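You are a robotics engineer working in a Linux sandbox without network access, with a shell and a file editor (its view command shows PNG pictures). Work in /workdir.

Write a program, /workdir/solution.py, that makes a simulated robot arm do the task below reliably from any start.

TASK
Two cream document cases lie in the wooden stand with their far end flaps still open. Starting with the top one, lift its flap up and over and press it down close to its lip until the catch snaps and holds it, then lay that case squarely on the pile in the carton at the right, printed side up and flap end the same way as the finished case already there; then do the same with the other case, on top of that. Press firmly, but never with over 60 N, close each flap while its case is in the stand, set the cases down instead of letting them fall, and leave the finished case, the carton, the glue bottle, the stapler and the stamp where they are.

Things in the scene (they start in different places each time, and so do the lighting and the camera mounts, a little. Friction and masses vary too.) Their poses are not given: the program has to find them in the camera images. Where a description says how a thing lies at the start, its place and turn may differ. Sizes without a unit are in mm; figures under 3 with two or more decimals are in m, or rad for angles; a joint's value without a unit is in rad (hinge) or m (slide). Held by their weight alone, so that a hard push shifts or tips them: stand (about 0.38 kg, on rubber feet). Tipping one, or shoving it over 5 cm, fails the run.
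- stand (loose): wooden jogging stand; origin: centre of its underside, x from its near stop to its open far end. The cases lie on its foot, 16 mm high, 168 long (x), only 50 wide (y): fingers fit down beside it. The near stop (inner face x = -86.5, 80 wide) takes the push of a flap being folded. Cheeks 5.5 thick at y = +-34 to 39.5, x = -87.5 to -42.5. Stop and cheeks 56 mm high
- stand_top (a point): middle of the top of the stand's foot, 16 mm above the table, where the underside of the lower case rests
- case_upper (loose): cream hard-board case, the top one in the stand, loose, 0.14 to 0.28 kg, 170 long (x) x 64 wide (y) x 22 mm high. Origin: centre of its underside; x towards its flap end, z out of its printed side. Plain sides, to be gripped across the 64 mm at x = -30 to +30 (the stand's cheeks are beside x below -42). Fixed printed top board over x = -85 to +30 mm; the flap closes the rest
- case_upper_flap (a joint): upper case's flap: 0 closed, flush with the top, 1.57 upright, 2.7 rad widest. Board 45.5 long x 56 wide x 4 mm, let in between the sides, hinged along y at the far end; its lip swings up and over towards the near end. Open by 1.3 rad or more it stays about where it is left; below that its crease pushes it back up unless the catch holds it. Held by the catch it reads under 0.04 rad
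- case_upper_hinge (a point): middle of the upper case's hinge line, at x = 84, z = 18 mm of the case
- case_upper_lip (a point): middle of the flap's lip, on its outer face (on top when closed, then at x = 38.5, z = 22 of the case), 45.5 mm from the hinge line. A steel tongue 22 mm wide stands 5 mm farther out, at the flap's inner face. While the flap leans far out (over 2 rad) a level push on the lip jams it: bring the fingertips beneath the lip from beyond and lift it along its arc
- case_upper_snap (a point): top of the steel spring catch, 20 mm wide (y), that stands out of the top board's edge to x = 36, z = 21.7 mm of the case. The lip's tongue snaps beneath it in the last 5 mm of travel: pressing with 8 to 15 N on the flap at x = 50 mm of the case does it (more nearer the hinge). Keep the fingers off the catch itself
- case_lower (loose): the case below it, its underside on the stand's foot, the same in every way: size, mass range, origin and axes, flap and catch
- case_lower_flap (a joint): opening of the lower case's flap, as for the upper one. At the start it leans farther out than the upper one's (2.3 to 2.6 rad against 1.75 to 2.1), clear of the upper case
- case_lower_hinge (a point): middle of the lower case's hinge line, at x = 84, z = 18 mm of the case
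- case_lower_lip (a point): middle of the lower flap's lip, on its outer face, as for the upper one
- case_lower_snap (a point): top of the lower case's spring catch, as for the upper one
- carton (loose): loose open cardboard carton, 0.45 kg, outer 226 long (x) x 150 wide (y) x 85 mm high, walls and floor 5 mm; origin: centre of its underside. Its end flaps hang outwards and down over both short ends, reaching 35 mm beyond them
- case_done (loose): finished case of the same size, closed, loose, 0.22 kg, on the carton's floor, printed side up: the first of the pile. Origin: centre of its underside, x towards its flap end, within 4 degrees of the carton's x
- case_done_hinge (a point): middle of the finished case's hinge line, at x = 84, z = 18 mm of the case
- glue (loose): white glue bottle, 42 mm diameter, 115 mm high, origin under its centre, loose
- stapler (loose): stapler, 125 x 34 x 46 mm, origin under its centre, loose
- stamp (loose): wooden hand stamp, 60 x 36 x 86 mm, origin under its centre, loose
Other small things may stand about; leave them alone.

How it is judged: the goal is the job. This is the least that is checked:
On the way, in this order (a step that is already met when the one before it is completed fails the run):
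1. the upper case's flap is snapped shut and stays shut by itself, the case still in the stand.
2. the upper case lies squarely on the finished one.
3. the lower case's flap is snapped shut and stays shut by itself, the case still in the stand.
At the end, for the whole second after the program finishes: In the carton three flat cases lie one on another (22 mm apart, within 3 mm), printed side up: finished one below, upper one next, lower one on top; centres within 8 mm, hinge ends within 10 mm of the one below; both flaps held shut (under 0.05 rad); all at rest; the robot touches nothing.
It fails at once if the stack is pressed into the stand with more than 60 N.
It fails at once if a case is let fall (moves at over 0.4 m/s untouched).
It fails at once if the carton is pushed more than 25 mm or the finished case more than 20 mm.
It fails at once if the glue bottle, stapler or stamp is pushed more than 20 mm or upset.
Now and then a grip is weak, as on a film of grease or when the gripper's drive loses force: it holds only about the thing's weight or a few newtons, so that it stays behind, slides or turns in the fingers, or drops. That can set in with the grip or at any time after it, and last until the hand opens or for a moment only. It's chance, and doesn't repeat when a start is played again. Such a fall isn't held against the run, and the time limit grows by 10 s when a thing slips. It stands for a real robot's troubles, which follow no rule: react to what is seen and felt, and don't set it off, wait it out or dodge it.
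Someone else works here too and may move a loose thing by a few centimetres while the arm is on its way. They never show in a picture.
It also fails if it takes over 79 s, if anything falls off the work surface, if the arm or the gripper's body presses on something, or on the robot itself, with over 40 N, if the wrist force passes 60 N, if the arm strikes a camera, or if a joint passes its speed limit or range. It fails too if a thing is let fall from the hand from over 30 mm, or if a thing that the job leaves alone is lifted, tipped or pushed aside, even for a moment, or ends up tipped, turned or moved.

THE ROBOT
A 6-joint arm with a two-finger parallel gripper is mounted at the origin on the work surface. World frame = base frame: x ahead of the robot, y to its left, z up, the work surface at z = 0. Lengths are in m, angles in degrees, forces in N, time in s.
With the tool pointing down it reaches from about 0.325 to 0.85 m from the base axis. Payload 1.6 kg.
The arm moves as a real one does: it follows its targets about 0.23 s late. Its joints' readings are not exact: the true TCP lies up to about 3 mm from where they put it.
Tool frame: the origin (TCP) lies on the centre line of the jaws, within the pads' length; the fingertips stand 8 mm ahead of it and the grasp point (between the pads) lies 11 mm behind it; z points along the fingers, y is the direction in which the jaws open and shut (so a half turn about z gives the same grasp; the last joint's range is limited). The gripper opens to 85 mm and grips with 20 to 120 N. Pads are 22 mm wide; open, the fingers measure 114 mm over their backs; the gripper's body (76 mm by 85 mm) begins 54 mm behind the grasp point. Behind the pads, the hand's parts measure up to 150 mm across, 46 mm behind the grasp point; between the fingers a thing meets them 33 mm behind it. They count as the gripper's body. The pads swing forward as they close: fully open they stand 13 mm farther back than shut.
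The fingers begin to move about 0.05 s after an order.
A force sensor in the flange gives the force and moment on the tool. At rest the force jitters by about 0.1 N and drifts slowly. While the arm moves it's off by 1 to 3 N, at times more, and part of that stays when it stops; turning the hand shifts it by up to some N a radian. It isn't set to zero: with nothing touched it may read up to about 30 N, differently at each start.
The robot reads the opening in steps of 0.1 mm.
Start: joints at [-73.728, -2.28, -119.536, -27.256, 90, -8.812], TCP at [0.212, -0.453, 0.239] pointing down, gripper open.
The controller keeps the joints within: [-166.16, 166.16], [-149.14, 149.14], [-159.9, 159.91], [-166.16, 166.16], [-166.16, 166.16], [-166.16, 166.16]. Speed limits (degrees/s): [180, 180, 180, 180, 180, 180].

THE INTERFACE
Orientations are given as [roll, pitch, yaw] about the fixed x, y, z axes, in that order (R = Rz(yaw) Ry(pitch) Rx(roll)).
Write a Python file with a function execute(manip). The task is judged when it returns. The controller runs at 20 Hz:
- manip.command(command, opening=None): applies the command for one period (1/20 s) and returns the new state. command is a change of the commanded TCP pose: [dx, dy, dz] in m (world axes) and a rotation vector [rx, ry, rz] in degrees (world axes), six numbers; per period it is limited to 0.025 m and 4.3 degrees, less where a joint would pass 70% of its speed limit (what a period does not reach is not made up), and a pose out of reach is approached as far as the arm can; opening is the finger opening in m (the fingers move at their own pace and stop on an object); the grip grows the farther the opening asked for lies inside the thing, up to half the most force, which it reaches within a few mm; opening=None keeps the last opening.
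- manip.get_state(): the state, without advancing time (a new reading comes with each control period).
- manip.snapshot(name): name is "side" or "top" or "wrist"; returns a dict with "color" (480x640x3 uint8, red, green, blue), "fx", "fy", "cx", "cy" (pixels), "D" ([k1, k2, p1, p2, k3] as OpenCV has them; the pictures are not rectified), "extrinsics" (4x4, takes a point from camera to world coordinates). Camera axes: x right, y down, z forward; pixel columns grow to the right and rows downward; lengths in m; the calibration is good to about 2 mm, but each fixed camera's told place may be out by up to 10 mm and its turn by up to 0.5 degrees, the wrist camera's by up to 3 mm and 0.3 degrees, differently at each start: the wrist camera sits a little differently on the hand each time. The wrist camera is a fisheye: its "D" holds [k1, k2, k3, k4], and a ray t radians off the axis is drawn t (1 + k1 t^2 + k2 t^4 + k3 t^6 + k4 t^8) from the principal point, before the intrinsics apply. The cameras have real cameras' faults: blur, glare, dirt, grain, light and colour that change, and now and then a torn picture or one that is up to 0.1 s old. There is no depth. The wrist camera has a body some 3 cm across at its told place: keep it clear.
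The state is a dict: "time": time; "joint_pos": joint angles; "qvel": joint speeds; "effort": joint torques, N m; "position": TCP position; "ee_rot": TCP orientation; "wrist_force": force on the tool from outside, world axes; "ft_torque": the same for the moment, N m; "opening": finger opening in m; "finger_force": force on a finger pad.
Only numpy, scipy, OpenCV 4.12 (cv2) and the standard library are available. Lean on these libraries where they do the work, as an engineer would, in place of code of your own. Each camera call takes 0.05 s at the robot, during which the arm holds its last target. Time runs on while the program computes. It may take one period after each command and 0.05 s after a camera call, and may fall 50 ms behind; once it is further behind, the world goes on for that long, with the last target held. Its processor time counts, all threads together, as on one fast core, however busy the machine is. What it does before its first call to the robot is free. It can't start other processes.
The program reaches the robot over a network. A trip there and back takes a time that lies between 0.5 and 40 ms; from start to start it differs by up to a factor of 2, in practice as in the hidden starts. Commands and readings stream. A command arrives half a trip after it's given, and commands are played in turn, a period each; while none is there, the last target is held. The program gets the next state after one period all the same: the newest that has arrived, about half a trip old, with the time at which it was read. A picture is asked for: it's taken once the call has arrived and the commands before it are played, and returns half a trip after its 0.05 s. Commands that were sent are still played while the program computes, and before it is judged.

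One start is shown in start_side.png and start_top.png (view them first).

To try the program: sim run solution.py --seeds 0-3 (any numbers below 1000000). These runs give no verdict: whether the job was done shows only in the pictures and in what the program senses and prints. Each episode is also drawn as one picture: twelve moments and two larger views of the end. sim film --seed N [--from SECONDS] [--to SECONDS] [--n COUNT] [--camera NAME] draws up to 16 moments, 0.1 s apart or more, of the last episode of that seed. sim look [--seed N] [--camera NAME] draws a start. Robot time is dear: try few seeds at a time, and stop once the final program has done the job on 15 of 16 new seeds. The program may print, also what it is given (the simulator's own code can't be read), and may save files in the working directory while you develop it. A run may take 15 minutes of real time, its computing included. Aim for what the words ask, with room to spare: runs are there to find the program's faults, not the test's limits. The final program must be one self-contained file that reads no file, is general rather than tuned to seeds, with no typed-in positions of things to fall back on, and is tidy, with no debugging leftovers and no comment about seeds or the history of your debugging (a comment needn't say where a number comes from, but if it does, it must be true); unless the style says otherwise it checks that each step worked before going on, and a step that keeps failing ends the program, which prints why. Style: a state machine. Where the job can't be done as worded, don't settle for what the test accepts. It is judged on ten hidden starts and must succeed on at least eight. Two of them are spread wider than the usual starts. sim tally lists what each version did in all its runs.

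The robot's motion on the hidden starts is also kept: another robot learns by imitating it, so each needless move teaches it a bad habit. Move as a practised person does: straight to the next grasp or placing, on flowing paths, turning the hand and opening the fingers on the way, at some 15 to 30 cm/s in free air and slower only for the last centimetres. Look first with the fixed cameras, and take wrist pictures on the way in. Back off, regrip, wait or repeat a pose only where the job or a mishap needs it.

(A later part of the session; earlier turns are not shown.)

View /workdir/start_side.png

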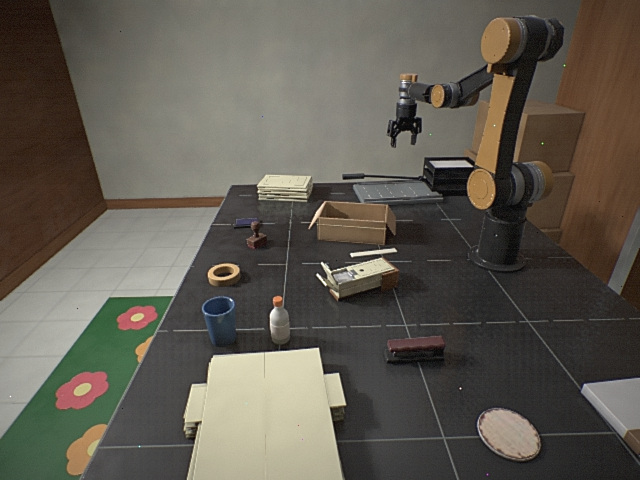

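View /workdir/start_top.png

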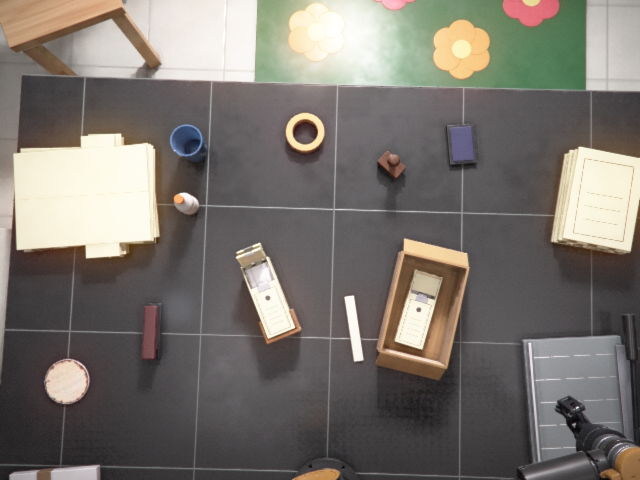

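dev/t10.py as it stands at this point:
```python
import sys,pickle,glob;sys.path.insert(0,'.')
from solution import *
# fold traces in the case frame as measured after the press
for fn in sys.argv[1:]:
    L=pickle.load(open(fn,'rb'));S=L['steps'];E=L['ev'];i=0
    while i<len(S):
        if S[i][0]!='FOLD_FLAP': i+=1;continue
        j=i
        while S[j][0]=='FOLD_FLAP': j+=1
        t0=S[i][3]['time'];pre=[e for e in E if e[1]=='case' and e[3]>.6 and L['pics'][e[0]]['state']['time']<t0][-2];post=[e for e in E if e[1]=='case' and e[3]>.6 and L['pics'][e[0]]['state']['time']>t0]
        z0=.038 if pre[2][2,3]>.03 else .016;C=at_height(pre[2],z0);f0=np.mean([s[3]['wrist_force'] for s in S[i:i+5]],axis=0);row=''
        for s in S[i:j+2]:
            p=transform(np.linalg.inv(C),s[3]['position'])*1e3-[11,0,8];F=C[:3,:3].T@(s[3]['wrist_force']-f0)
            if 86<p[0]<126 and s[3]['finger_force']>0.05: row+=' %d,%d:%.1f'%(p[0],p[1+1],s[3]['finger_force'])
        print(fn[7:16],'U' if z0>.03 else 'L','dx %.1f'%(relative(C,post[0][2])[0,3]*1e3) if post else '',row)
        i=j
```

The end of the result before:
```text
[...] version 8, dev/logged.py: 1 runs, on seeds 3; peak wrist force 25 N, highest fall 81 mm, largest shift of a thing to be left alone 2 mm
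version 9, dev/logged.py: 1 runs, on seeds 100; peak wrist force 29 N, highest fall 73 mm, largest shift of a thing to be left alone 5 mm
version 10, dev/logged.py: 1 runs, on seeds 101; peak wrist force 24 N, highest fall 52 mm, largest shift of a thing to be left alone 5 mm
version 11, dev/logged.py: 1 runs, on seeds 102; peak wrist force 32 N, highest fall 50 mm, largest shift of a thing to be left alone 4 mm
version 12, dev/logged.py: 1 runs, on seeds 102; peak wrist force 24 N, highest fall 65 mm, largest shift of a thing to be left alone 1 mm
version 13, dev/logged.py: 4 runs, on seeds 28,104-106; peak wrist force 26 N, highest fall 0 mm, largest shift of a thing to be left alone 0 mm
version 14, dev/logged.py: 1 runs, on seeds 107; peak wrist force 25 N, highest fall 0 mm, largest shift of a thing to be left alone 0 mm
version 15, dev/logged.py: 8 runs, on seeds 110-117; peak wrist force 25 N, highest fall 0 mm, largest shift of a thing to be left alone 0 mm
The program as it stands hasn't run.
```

```bash
cd /workdir && python3 dev/t10.py $(ls -t data/r_*.pkl | head -9); cat dev/show.py
```

```bash
cd /workdir && sim film --seed 116 --from 15.5 --to 19 --n 12 --camera side; ls -t *.png pics | head; sim film --help
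```

```text
223395661 U dx -1.7  104,51:0.2 101,52:0.7 97,53:0.6 94,53:0.5 90,53:0.4 86,53:0.4
223395661 L dx -65.3  121,39:0.3 118,42:0.2 115,44:0.2 112,47:1.0 109,49:1.0 106,51:2.5 102,52:3.0 98,53:3.4 95,54:3.6 91,55:4.0 87,55:4.7
223395661 L dx 1.0  115,44:0.6 113,47:1.1 110,49:1.6 106,51:0.9 102,52:0.7 97,52:0.5 93,52:0.5 89,53:0.4
223398542 U dx -2.9  92,53:0.2 88,53:0.4
223398542 L dx -1.5  124,33:0.3 122,36:0.2 120,39:0.2 117,42:0.3 114,44:0.2 110,47:0.2 107,49:0.7 104,50:0.7 100,51:0.6 96,52:0.5 92,53:0.4 88,53:0.4
223391203 U dx -1.1  99,52:0.2 96,53:0.5 92,53:0.4 88,53:0.4
223391203 L dx -0.6  116,43:0.3 113,45:0.2 110,48:1.0 107,50:0.8 103,51:0.6 99,52:0.5 95,52:0.5 91,53:0.4 87,53:0.4
223390224 U dx -1.9  104,50:0.2 100,51:0.5 97,52:0.5 93,53:0.4 89,53:0.4
223390224 L dx -1.3  119,39:0.2 117,42:0.2 114,44:0.2 111,47:0.2 107,49:0.2 103,50:0.3 99,51:0.5 96,52:0.5 92,53:0.4 88,53:0.4
223317086 U dx -1.8  107,50:0.2 104,51:0.8 100,52:0.7 96,53:0.5 92,53:0.5 88,53:0.4
223317086 L dx -2.2  121,36:0.3 118,39:0.3 116,42:0.3 113,44:0.4 109,47:0.6 106,49:1.1 103,50:0.8 98,51:0.6 94,52:0.5 90,52:0.4 86,53:0.4
223317207 U dx -0.7  99,52:0.1 95,53:0.4 91,53:0.4 87,53:0.4
223317207 L dx -1.1  114,44:0.2 111,47:0.2 108,49:1.4 105,51:0.8 101,52:0.6 97,52:0.5 93,53:0.5 89,53:0.4
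223317129 U dx -0.4  98,52:0.4 95,53:0.3 91,53:0.4 87,53:0.5
223317129 L dx -0.5  123,36:0.1 121,39:0.1 118,42:0.3 115,45:0.4 112,47:0.4 108,49:0.9 105,50:0.8 101,52:0.6 97,52:0.5 93,53:0.4 89,53:0.4
223317193 U dx -2.1  96,53:0.2 92,53:0.4 88,53:0.4
223317193 L dx -1.5  121,39:0.1 118,42:0.3 115,44:0.3 112,47:0.3 108,48:0.3 104,50:0.7 101,51:0.6 97,52:0.5 93,53:0.4 89,53:0.4
223199273 U dx -30.1 
223199273 L dx -1.4  116,42:0.2 113,45:0.2 110,47:0.2 107,49:0.6 103,51:0.7 99,51:0.5 95,52:0.5 91,53:0.4 88,53:0.4
import sys,pickle,numpy as np;sys.path.insert(0,'.')
from solution import *
np.set_printoptions(precision=1,suppress=True,linewidth=200)
L=pickle.load(open(f'data/r_{sys.argv[1]}.pkl','rb'))
f=lambda T:coords(T)*[1e3,1e3,1e3,57.3,57.3,57.3]
if sys.argv[2]=='ev':
    for i,nm,T,su,sp in L['ev']:
        p=L['pics'][i];print(i,'%.2f'%p['state']['time'],p['st'],nm,f(T),'%.2f %.2f'%(su,sp),'hand',p['state']['position']*1e3)
elif sys.argv[2]=='pics':
    ids=[int(a) for a in sys.argv[3:]] or range(len(L['pics']));ims=[]
    for i in ids:
        p=L['pics'][i];im=p['color'][...,::-1].copy();v=View(p)
        for j,nm,T,su,sp in L['ev']:
            if j==i:
                for q in v.project(T,{'case':CASE,'shut':SHUT_CASE,'carton':CARTON}[nm].points[None])[0]: cv2.circle(im,(int(q[0]+.5),int(q[1]+.5)),1,(0,255,0) if su>.55 and sp<.8 else (0,0,255),-1)
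        cv2.putText(im,'%d %s %.1f'%(i,p['st'],p['state']['time']),(5,25),0,.9,(0,255,255),2)
        ims.append(im if len(ids)<=9 else cv2.resize(im,None,fx=.5,fy=.5,interpolation=cv2.INTER_AREA))
    w=3 if len(ids)<=9 else 6
    while len(ims)%w: ims.append(ims[0]*0)
    cv2.imwrite('pics/a.png',np.vstack([np.hstack(ims[k:k+w]) for k in range(0,len(ims),w)]))
else:
    a,b=float(sys.argv[2]),float(sys.argv[3]);f0=None
    for st,c,o,s,t in L['steps']:
        if a<=s['time']<=b:
            if f0 is None:f0=s['wrist_force']
            print('%.2f'%s['time'],st,'cmd',t[:3]*1e3+c[:3]*1e3,'pos',s['position']*1e3,'F',s['wrist_force']-f0,'o %.1f ff %.1f'%(s['opening']*1e3,s['finger_force']))
```

```text
picture: /workdir/pics/part_2_116.png
start_side.png
start_top.png

pics:
part_2_116.png
part_1_116.png
part_0_116.png
a.png
b.png
film_36_117.png
usage: sim film [-h] [--seed SEED] [--from START] [--to STOP] [--n N]
                [--camera CAMERA]

options:
  -h, --help       show this help message and exit
  --seed SEED
  --from START
  --to STOP
  --n N
  --camera CAMERA
```

View /workdir/pics/part_2_116.png

```bash
cd /workdir && python3 dev/show.py 223395661 16 19.5
```

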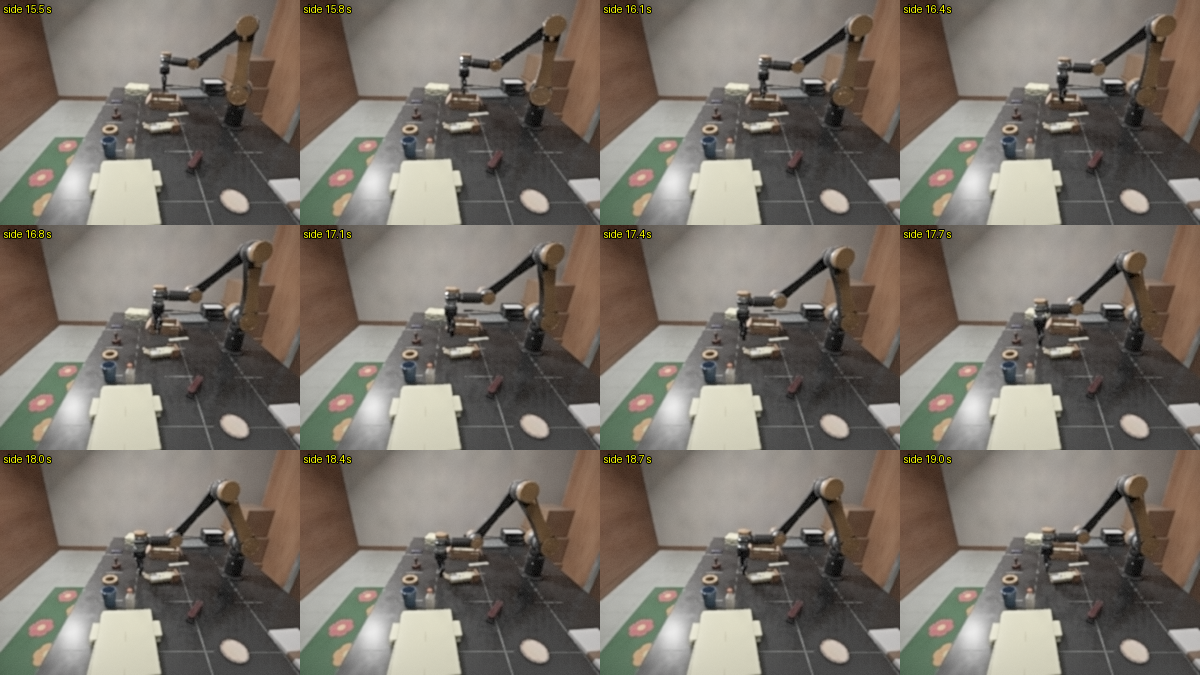

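```text
16.00 REACH_FLAP cmd [486.3 -17.3 170.8] pos [479.  -80.8 171.6] F [0. 0. 0.] o 55.0 ff 0.0
16.05 REACH_FLAP cmd [488.   -5.2 170.7] pos [480.5 -68.6 171.5] F [-0.4 -0.1  0.8] o 55.0 ff 0.0
16.10 REACH_FLAP cmd [490.    6.8 170.5] pos [482.1 -56.5 171.5] F [-0.2 -0.3  0.2] o 55.0 ff 0.0
16.15 REACH_FLAP cmd [492.3  18.5 170.3] pos [483.4 -44.3 171.6] F [-0.9 -0.1  1. ] o 55.0 ff 0.0
16.20 REACH_FLAP cmd [495.  30. 170.] pos [484.5 -32.  171.3] F [-0.7  0.8 -0.6] o 55.0 ff 0.0
16.25 REACH_FLAP cmd [501.   49.8 169.3] pos [485.9 -19.7 171. ] F [-1.9  0.4 -0.2] o 55.0 ff 0.0
16.40 REACH_FLAP cmd [508.2  67.7 168.4] pos [492.8  17.4 170.5] F [-1.6 -1.8  0.1] o 55.0 ff 0.0
16.45 REACH_FLAP cmd [512.8  76.7 167.8] pos [494.9  28.4 170.3] F [-2.3 -0.5  0.5] o 55.0 ff 0.0
16.50 REACH_FLAP cmd [518.4  85.7 167. ] pos [497.1  37.2 170. ] F [-2.6 -1.   0.4] o 55.0 ff 0.0
16.55 REACH_FLAP cmd [529.5  99.2 165.3] pos [500.1  46.  169.7] F [-2.2 -1.4  0.2] o 55.0 ff 0.0
16.70 REACH_FLAP cmd [541.7 108.6 163.5] pos [513.8  75.1 168.5] F [-0.4 -0.7  1.2] o 55.0 ff 0.0
16.75 REACH_FLAP cmd [548.7 112.4 162.4] pos [518.3  83.2 168. ] F [-1.4 -0.2  1.5] o 55.0 ff 0.0
16.80 REACH_FLAP cmd [556.2 115.6 161.2] pos [522.7  89.6 167.4] F [-2.   0.6  1. ] o 55.0 ff 0.0
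16.85 REACH_FLAP cmd [572.4 120.1 158.6] pos [528.1  95.8 166.7] F [-2.5  1.   1. ] o 55.0 ff 0.0
16.99 REACH_FLAP cmd [589.4 124.3 155.4] pos [547.9 110.1 163.9] F [-2.1  0.5  1.3] o 55.0 ff 0.0
17.04 REACH_FLAP cmd [598.  126.4 152.4] pos [554.8 113.7 162.8] F [-1.5 -0.4  1.3] o 55.0 ff 0.0
17.09 REACH_FLAP cmd [605.3 128.1 148.4] pos [561.4 116.8 161.6] F [-2.3  0.8  2.2] o 55.0 ff 0.0
17.14 REACH_FLAP cmd [615.9 130.8 138.1] pos [569.3 119.7 160.3] F [-1.9  1.8  1.9] o 55.0 ff 0.0
17.28 REACH_FLAP cmd [622.4 132.4 125.2] pos [592.8 126.7 152.4] F [ 0.2 -0.5  1.5] o 55.0 ff 0.0
17.33 REACH_FLAP cmd [624.2 132.8 117.8] pos [599.  128.4 148.2] F [-1.  -0.4  0.6] o 55.0 ff 0.0
17.38 REACH_FLAP cmd [625.2 132.9 110.5] pos [604.7 129.9 144.5] F [-1.2  0.2  1.3] o 54.5 ff 0.0
17.43 REACH_FLAP cmd [625.4 133.  103.4] pos [609.8 131.3 139.6] F [-1.3 -0.4  0.7] o 48.0 ff 0.0
17.48 REACH_FLAP cmd [625.5 133.   96.4] pos [613.9 132.4 133.5] F [-1.9 -0.5  0.6] o 40.6 ff 0.0
17.53 REACH_FLAP cmd [625.5 133.   89.4] pos [617.  133.2 126.9] F [-1.1  0.3  0.6] o 33.1 ff 0.0
17.58 REACH_FLAP cmd [625.5 133.   82.4] pos [619.4 133.8 120. ] F [-0.9  0.2  0.4] o 25.5 ff 0.0
17.63 REACH_FLAP cmd [625.5 133.   75.4] pos [621.1 134.2 113.1] F [-0.5  0.6  0.2] o 18.0 ff 0.0
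17.68 REACH_FLAP cmd [625.6 133.   68.4] pos [622.3 134.5 106.2] F [-2.2  0.7  0. ] o 10.4 ff 0.0
17.73 REACH_FLAP cmd [625.6 133.   61.4] pos [623.7 134.8  99.7] F [-2.4  0.4  1.1] o 2.9 ff 0.0
17.78 REACH_FLAP cmd [625.6 133.   55. ] pos [624.9 134.9  93.4] F [-1.8 -0.   2. ] o 0.1 ff 0.0
17.83 REACH_FLAP cmd [625.6 133.   50.3] pos [625.5 135.1  86.6] F [-2.4 -0.3  1.2] o 0.0 ff 0.0
17.88 REACH_FLAP cmd [625.6 133.   47.4] pos [625.7 135.1  79.6] F [-2.3 -0.2  0.4] o 0.0 ff 0.0
17.93 REACH_FLAP cmd [625.6 133.   46.2] pos [625.8 135.1  72.8] F [-1.6 -0.6 -0.4] o 0.0 ff 0.0
17.98 REACH_FLAP cmd [625.6 133.   46. ] pos [625.8 135.1  66.6] F [-1.5 -0.3  0.3] o 0.0 ff 0.0
18.03 FOLD_FLAP cmd [624.8 132.8  46.8] pos [625.8 134.9  61.1] F [-1.1 -0.4 -0.2] o 0.0 ff 0.0
18.08 FOLD_FLAP cmd [623.2 132.3  48.5] pos [625.7 134.7  56.7] F [-2.  -0.1  0.2] o 0.0 ff 0.0
18.13 FOLD_FLAP cmd [620.6 131.7  51.3] pos [625.5 134.5  53.5] F [-2.   0.4  0.4] o 0.0 ff 0.0
18.18 FOLD_FLAP cmd [618.  131.   54.3] pos [625.2 134.2  51.6] F [-1.3  0.2  0.2] o 0.0 ff 0.0
18.23 FOLD_FLAP cmd [615.6 130.4  57.5] pos [624.5 133.8  50.7] F [-2.1  0.   1.4] o 0.0 ff 0.0
18.28 FOLD_FLAP cmd [613.4 129.8  60.8] pos [623.  133.3  49.8] F [-0.8  0.2  0.2] o 0.0 ff 0.0
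18.33 FOLD_FLAP cmd [611.  129.2  63.9] pos [621.  132.6  50.1] F [-1.4  0.1  0.2] o 0.0 ff 0.0
18.38 FOLD_FLAP cmd [608.3 128.5  66.8] pos [619.4 131.9  52. ] F [-0.7  0.4 -0.1] o 0.0 ff 0.0
18.43 FOLD_FLAP cmd [605.4 127.7  69.5] pos [617.9 131.2  54.8] F [-1.  -0.   0.7] o 0.0 ff 0.0
18.48 FOLD_FLAP cmd [602.3 126.9  71.9] pos [616.  130.5  57.8] F [-2.  -0.3 -0.1] o 0.0 ff 0.0
18.53 FOLD_FLAP cmd [599.  126.   73.9] pos [613.8 129.7  60.7] F [-1.7 -0.2  0.3] o 0.0 ff 0.0
18.58 FOLD_FLAP cmd [595.5 125.1  75.5] pos [611.3 129.2  63.6] F [-1.9  0.2  0.4] o 0.0 ff 0.3
18.63 FOLD_FLAP cmd [591.8 124.2  76.6] pos [608.7 128.5  66.4] F [-1.6  0.3  0.1] o 0.0 ff 0.2
18.68 FOLD_FLAP cmd [588.  123.2  77.4] pos [605.8 127.8  68.9] F [-0.9  0.3 -0.2] o 0.0 ff 0.2
18.73 FOLD_FLAP cmd [584.1 122.2  77.8] pos [602.8 127.   71.3] F [0.6 1.4 1.7] o 0.0 ff 1.0
18.78 FOLD_FLAP cmd [580.2 121.2  77.9] pos [599.8 126.3  73.6] F [0.7 1.6 2.5] o 0.0 ff 1.0
18.83 FOLD_FLAP cmd [576.4 120.2  78. ] pos [596.6 125.4  75.5] F [1.4 1.8 3.9] o -0.0 ff 2.5
18.88 FOLD_FLAP cmd [572.5 119.1  77.8] pos [593.2 124.6  77. ] F [3.3 1.1 4.7] o -0.0 ff 3.0
18.93 FOLD_FLAP cmd [568.7 118.2  77.1] pos [589.6 123.8  78. ] F [3.1 0.7 6.3] o -0.0 ff 3.4
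18.98 FOLD_FLAP cmd [565.  117.2  76. ] pos [585.9 123.   78.7] F [3.  1.2 6.1] o -0.0 ff 3.6
19.03 FOLD_FLAP cmd [561.4 116.3  74.5] pos [582.2 122.3  79.2] F [2.9 1.8 7. ] o -0.0 ff 4.0
19.08 FOLD_FLAP cmd [558.  115.4  72.6] pos [578.7 121.7  79.5] F [2.7 1.  9.2] o -0.0 ff 4.7
19.13 FOLD_FLAP cmd [554.8 114.5  70.3] pos [575.2 121.1  79.7] F [ 3.7  2.1 10.5] o -0.0 ff 5.4
19.18 FOLD_FLAP cmd [551.9 113.8  67.7] pos [572.  120.2  79.6] F [ 4.1  1.3 12.4] o -0.0 ff 6.5
19.23 FOLD_FLAP cmd [549.3 113.1  64.7] pos [569.3 119.3  79.5] F [ 4.1  2.  13.6] o -0.0 ff 6.9
19.28 FOLD_FLAP cmd [547.  112.5  61.5] pos [566.8 118.5  79.2] F [ 6.3  2.1 16.5] o -0.0 ff 8.5
19.33 FOLD_FLAP cmd [545.2 112.   58. ] pos [563.9 117.6  77.9] F [ 6.1  1.7 14.9] o -0.0 ff 7.6
19.38 FOLD_FLAP cmd [543.6 111.6  54.4] pos [559.5 116.7  74.4] F [2.4 1.9 6.9] o -0.0 ff 5.4
19.43 FOLD_FLAP cmd [542.6 111.4  51.6] pos [554.5 115.7  70.1] F [-0.8  0.1  3.2] o -0.0 ff 1.4
19.48 FOLD_FLAP cmd [542.2 111.3  50.5] pos [550.8 114.9  66.1] F [0.6 0.2 1.7] o -0.0 ff 2.6
```

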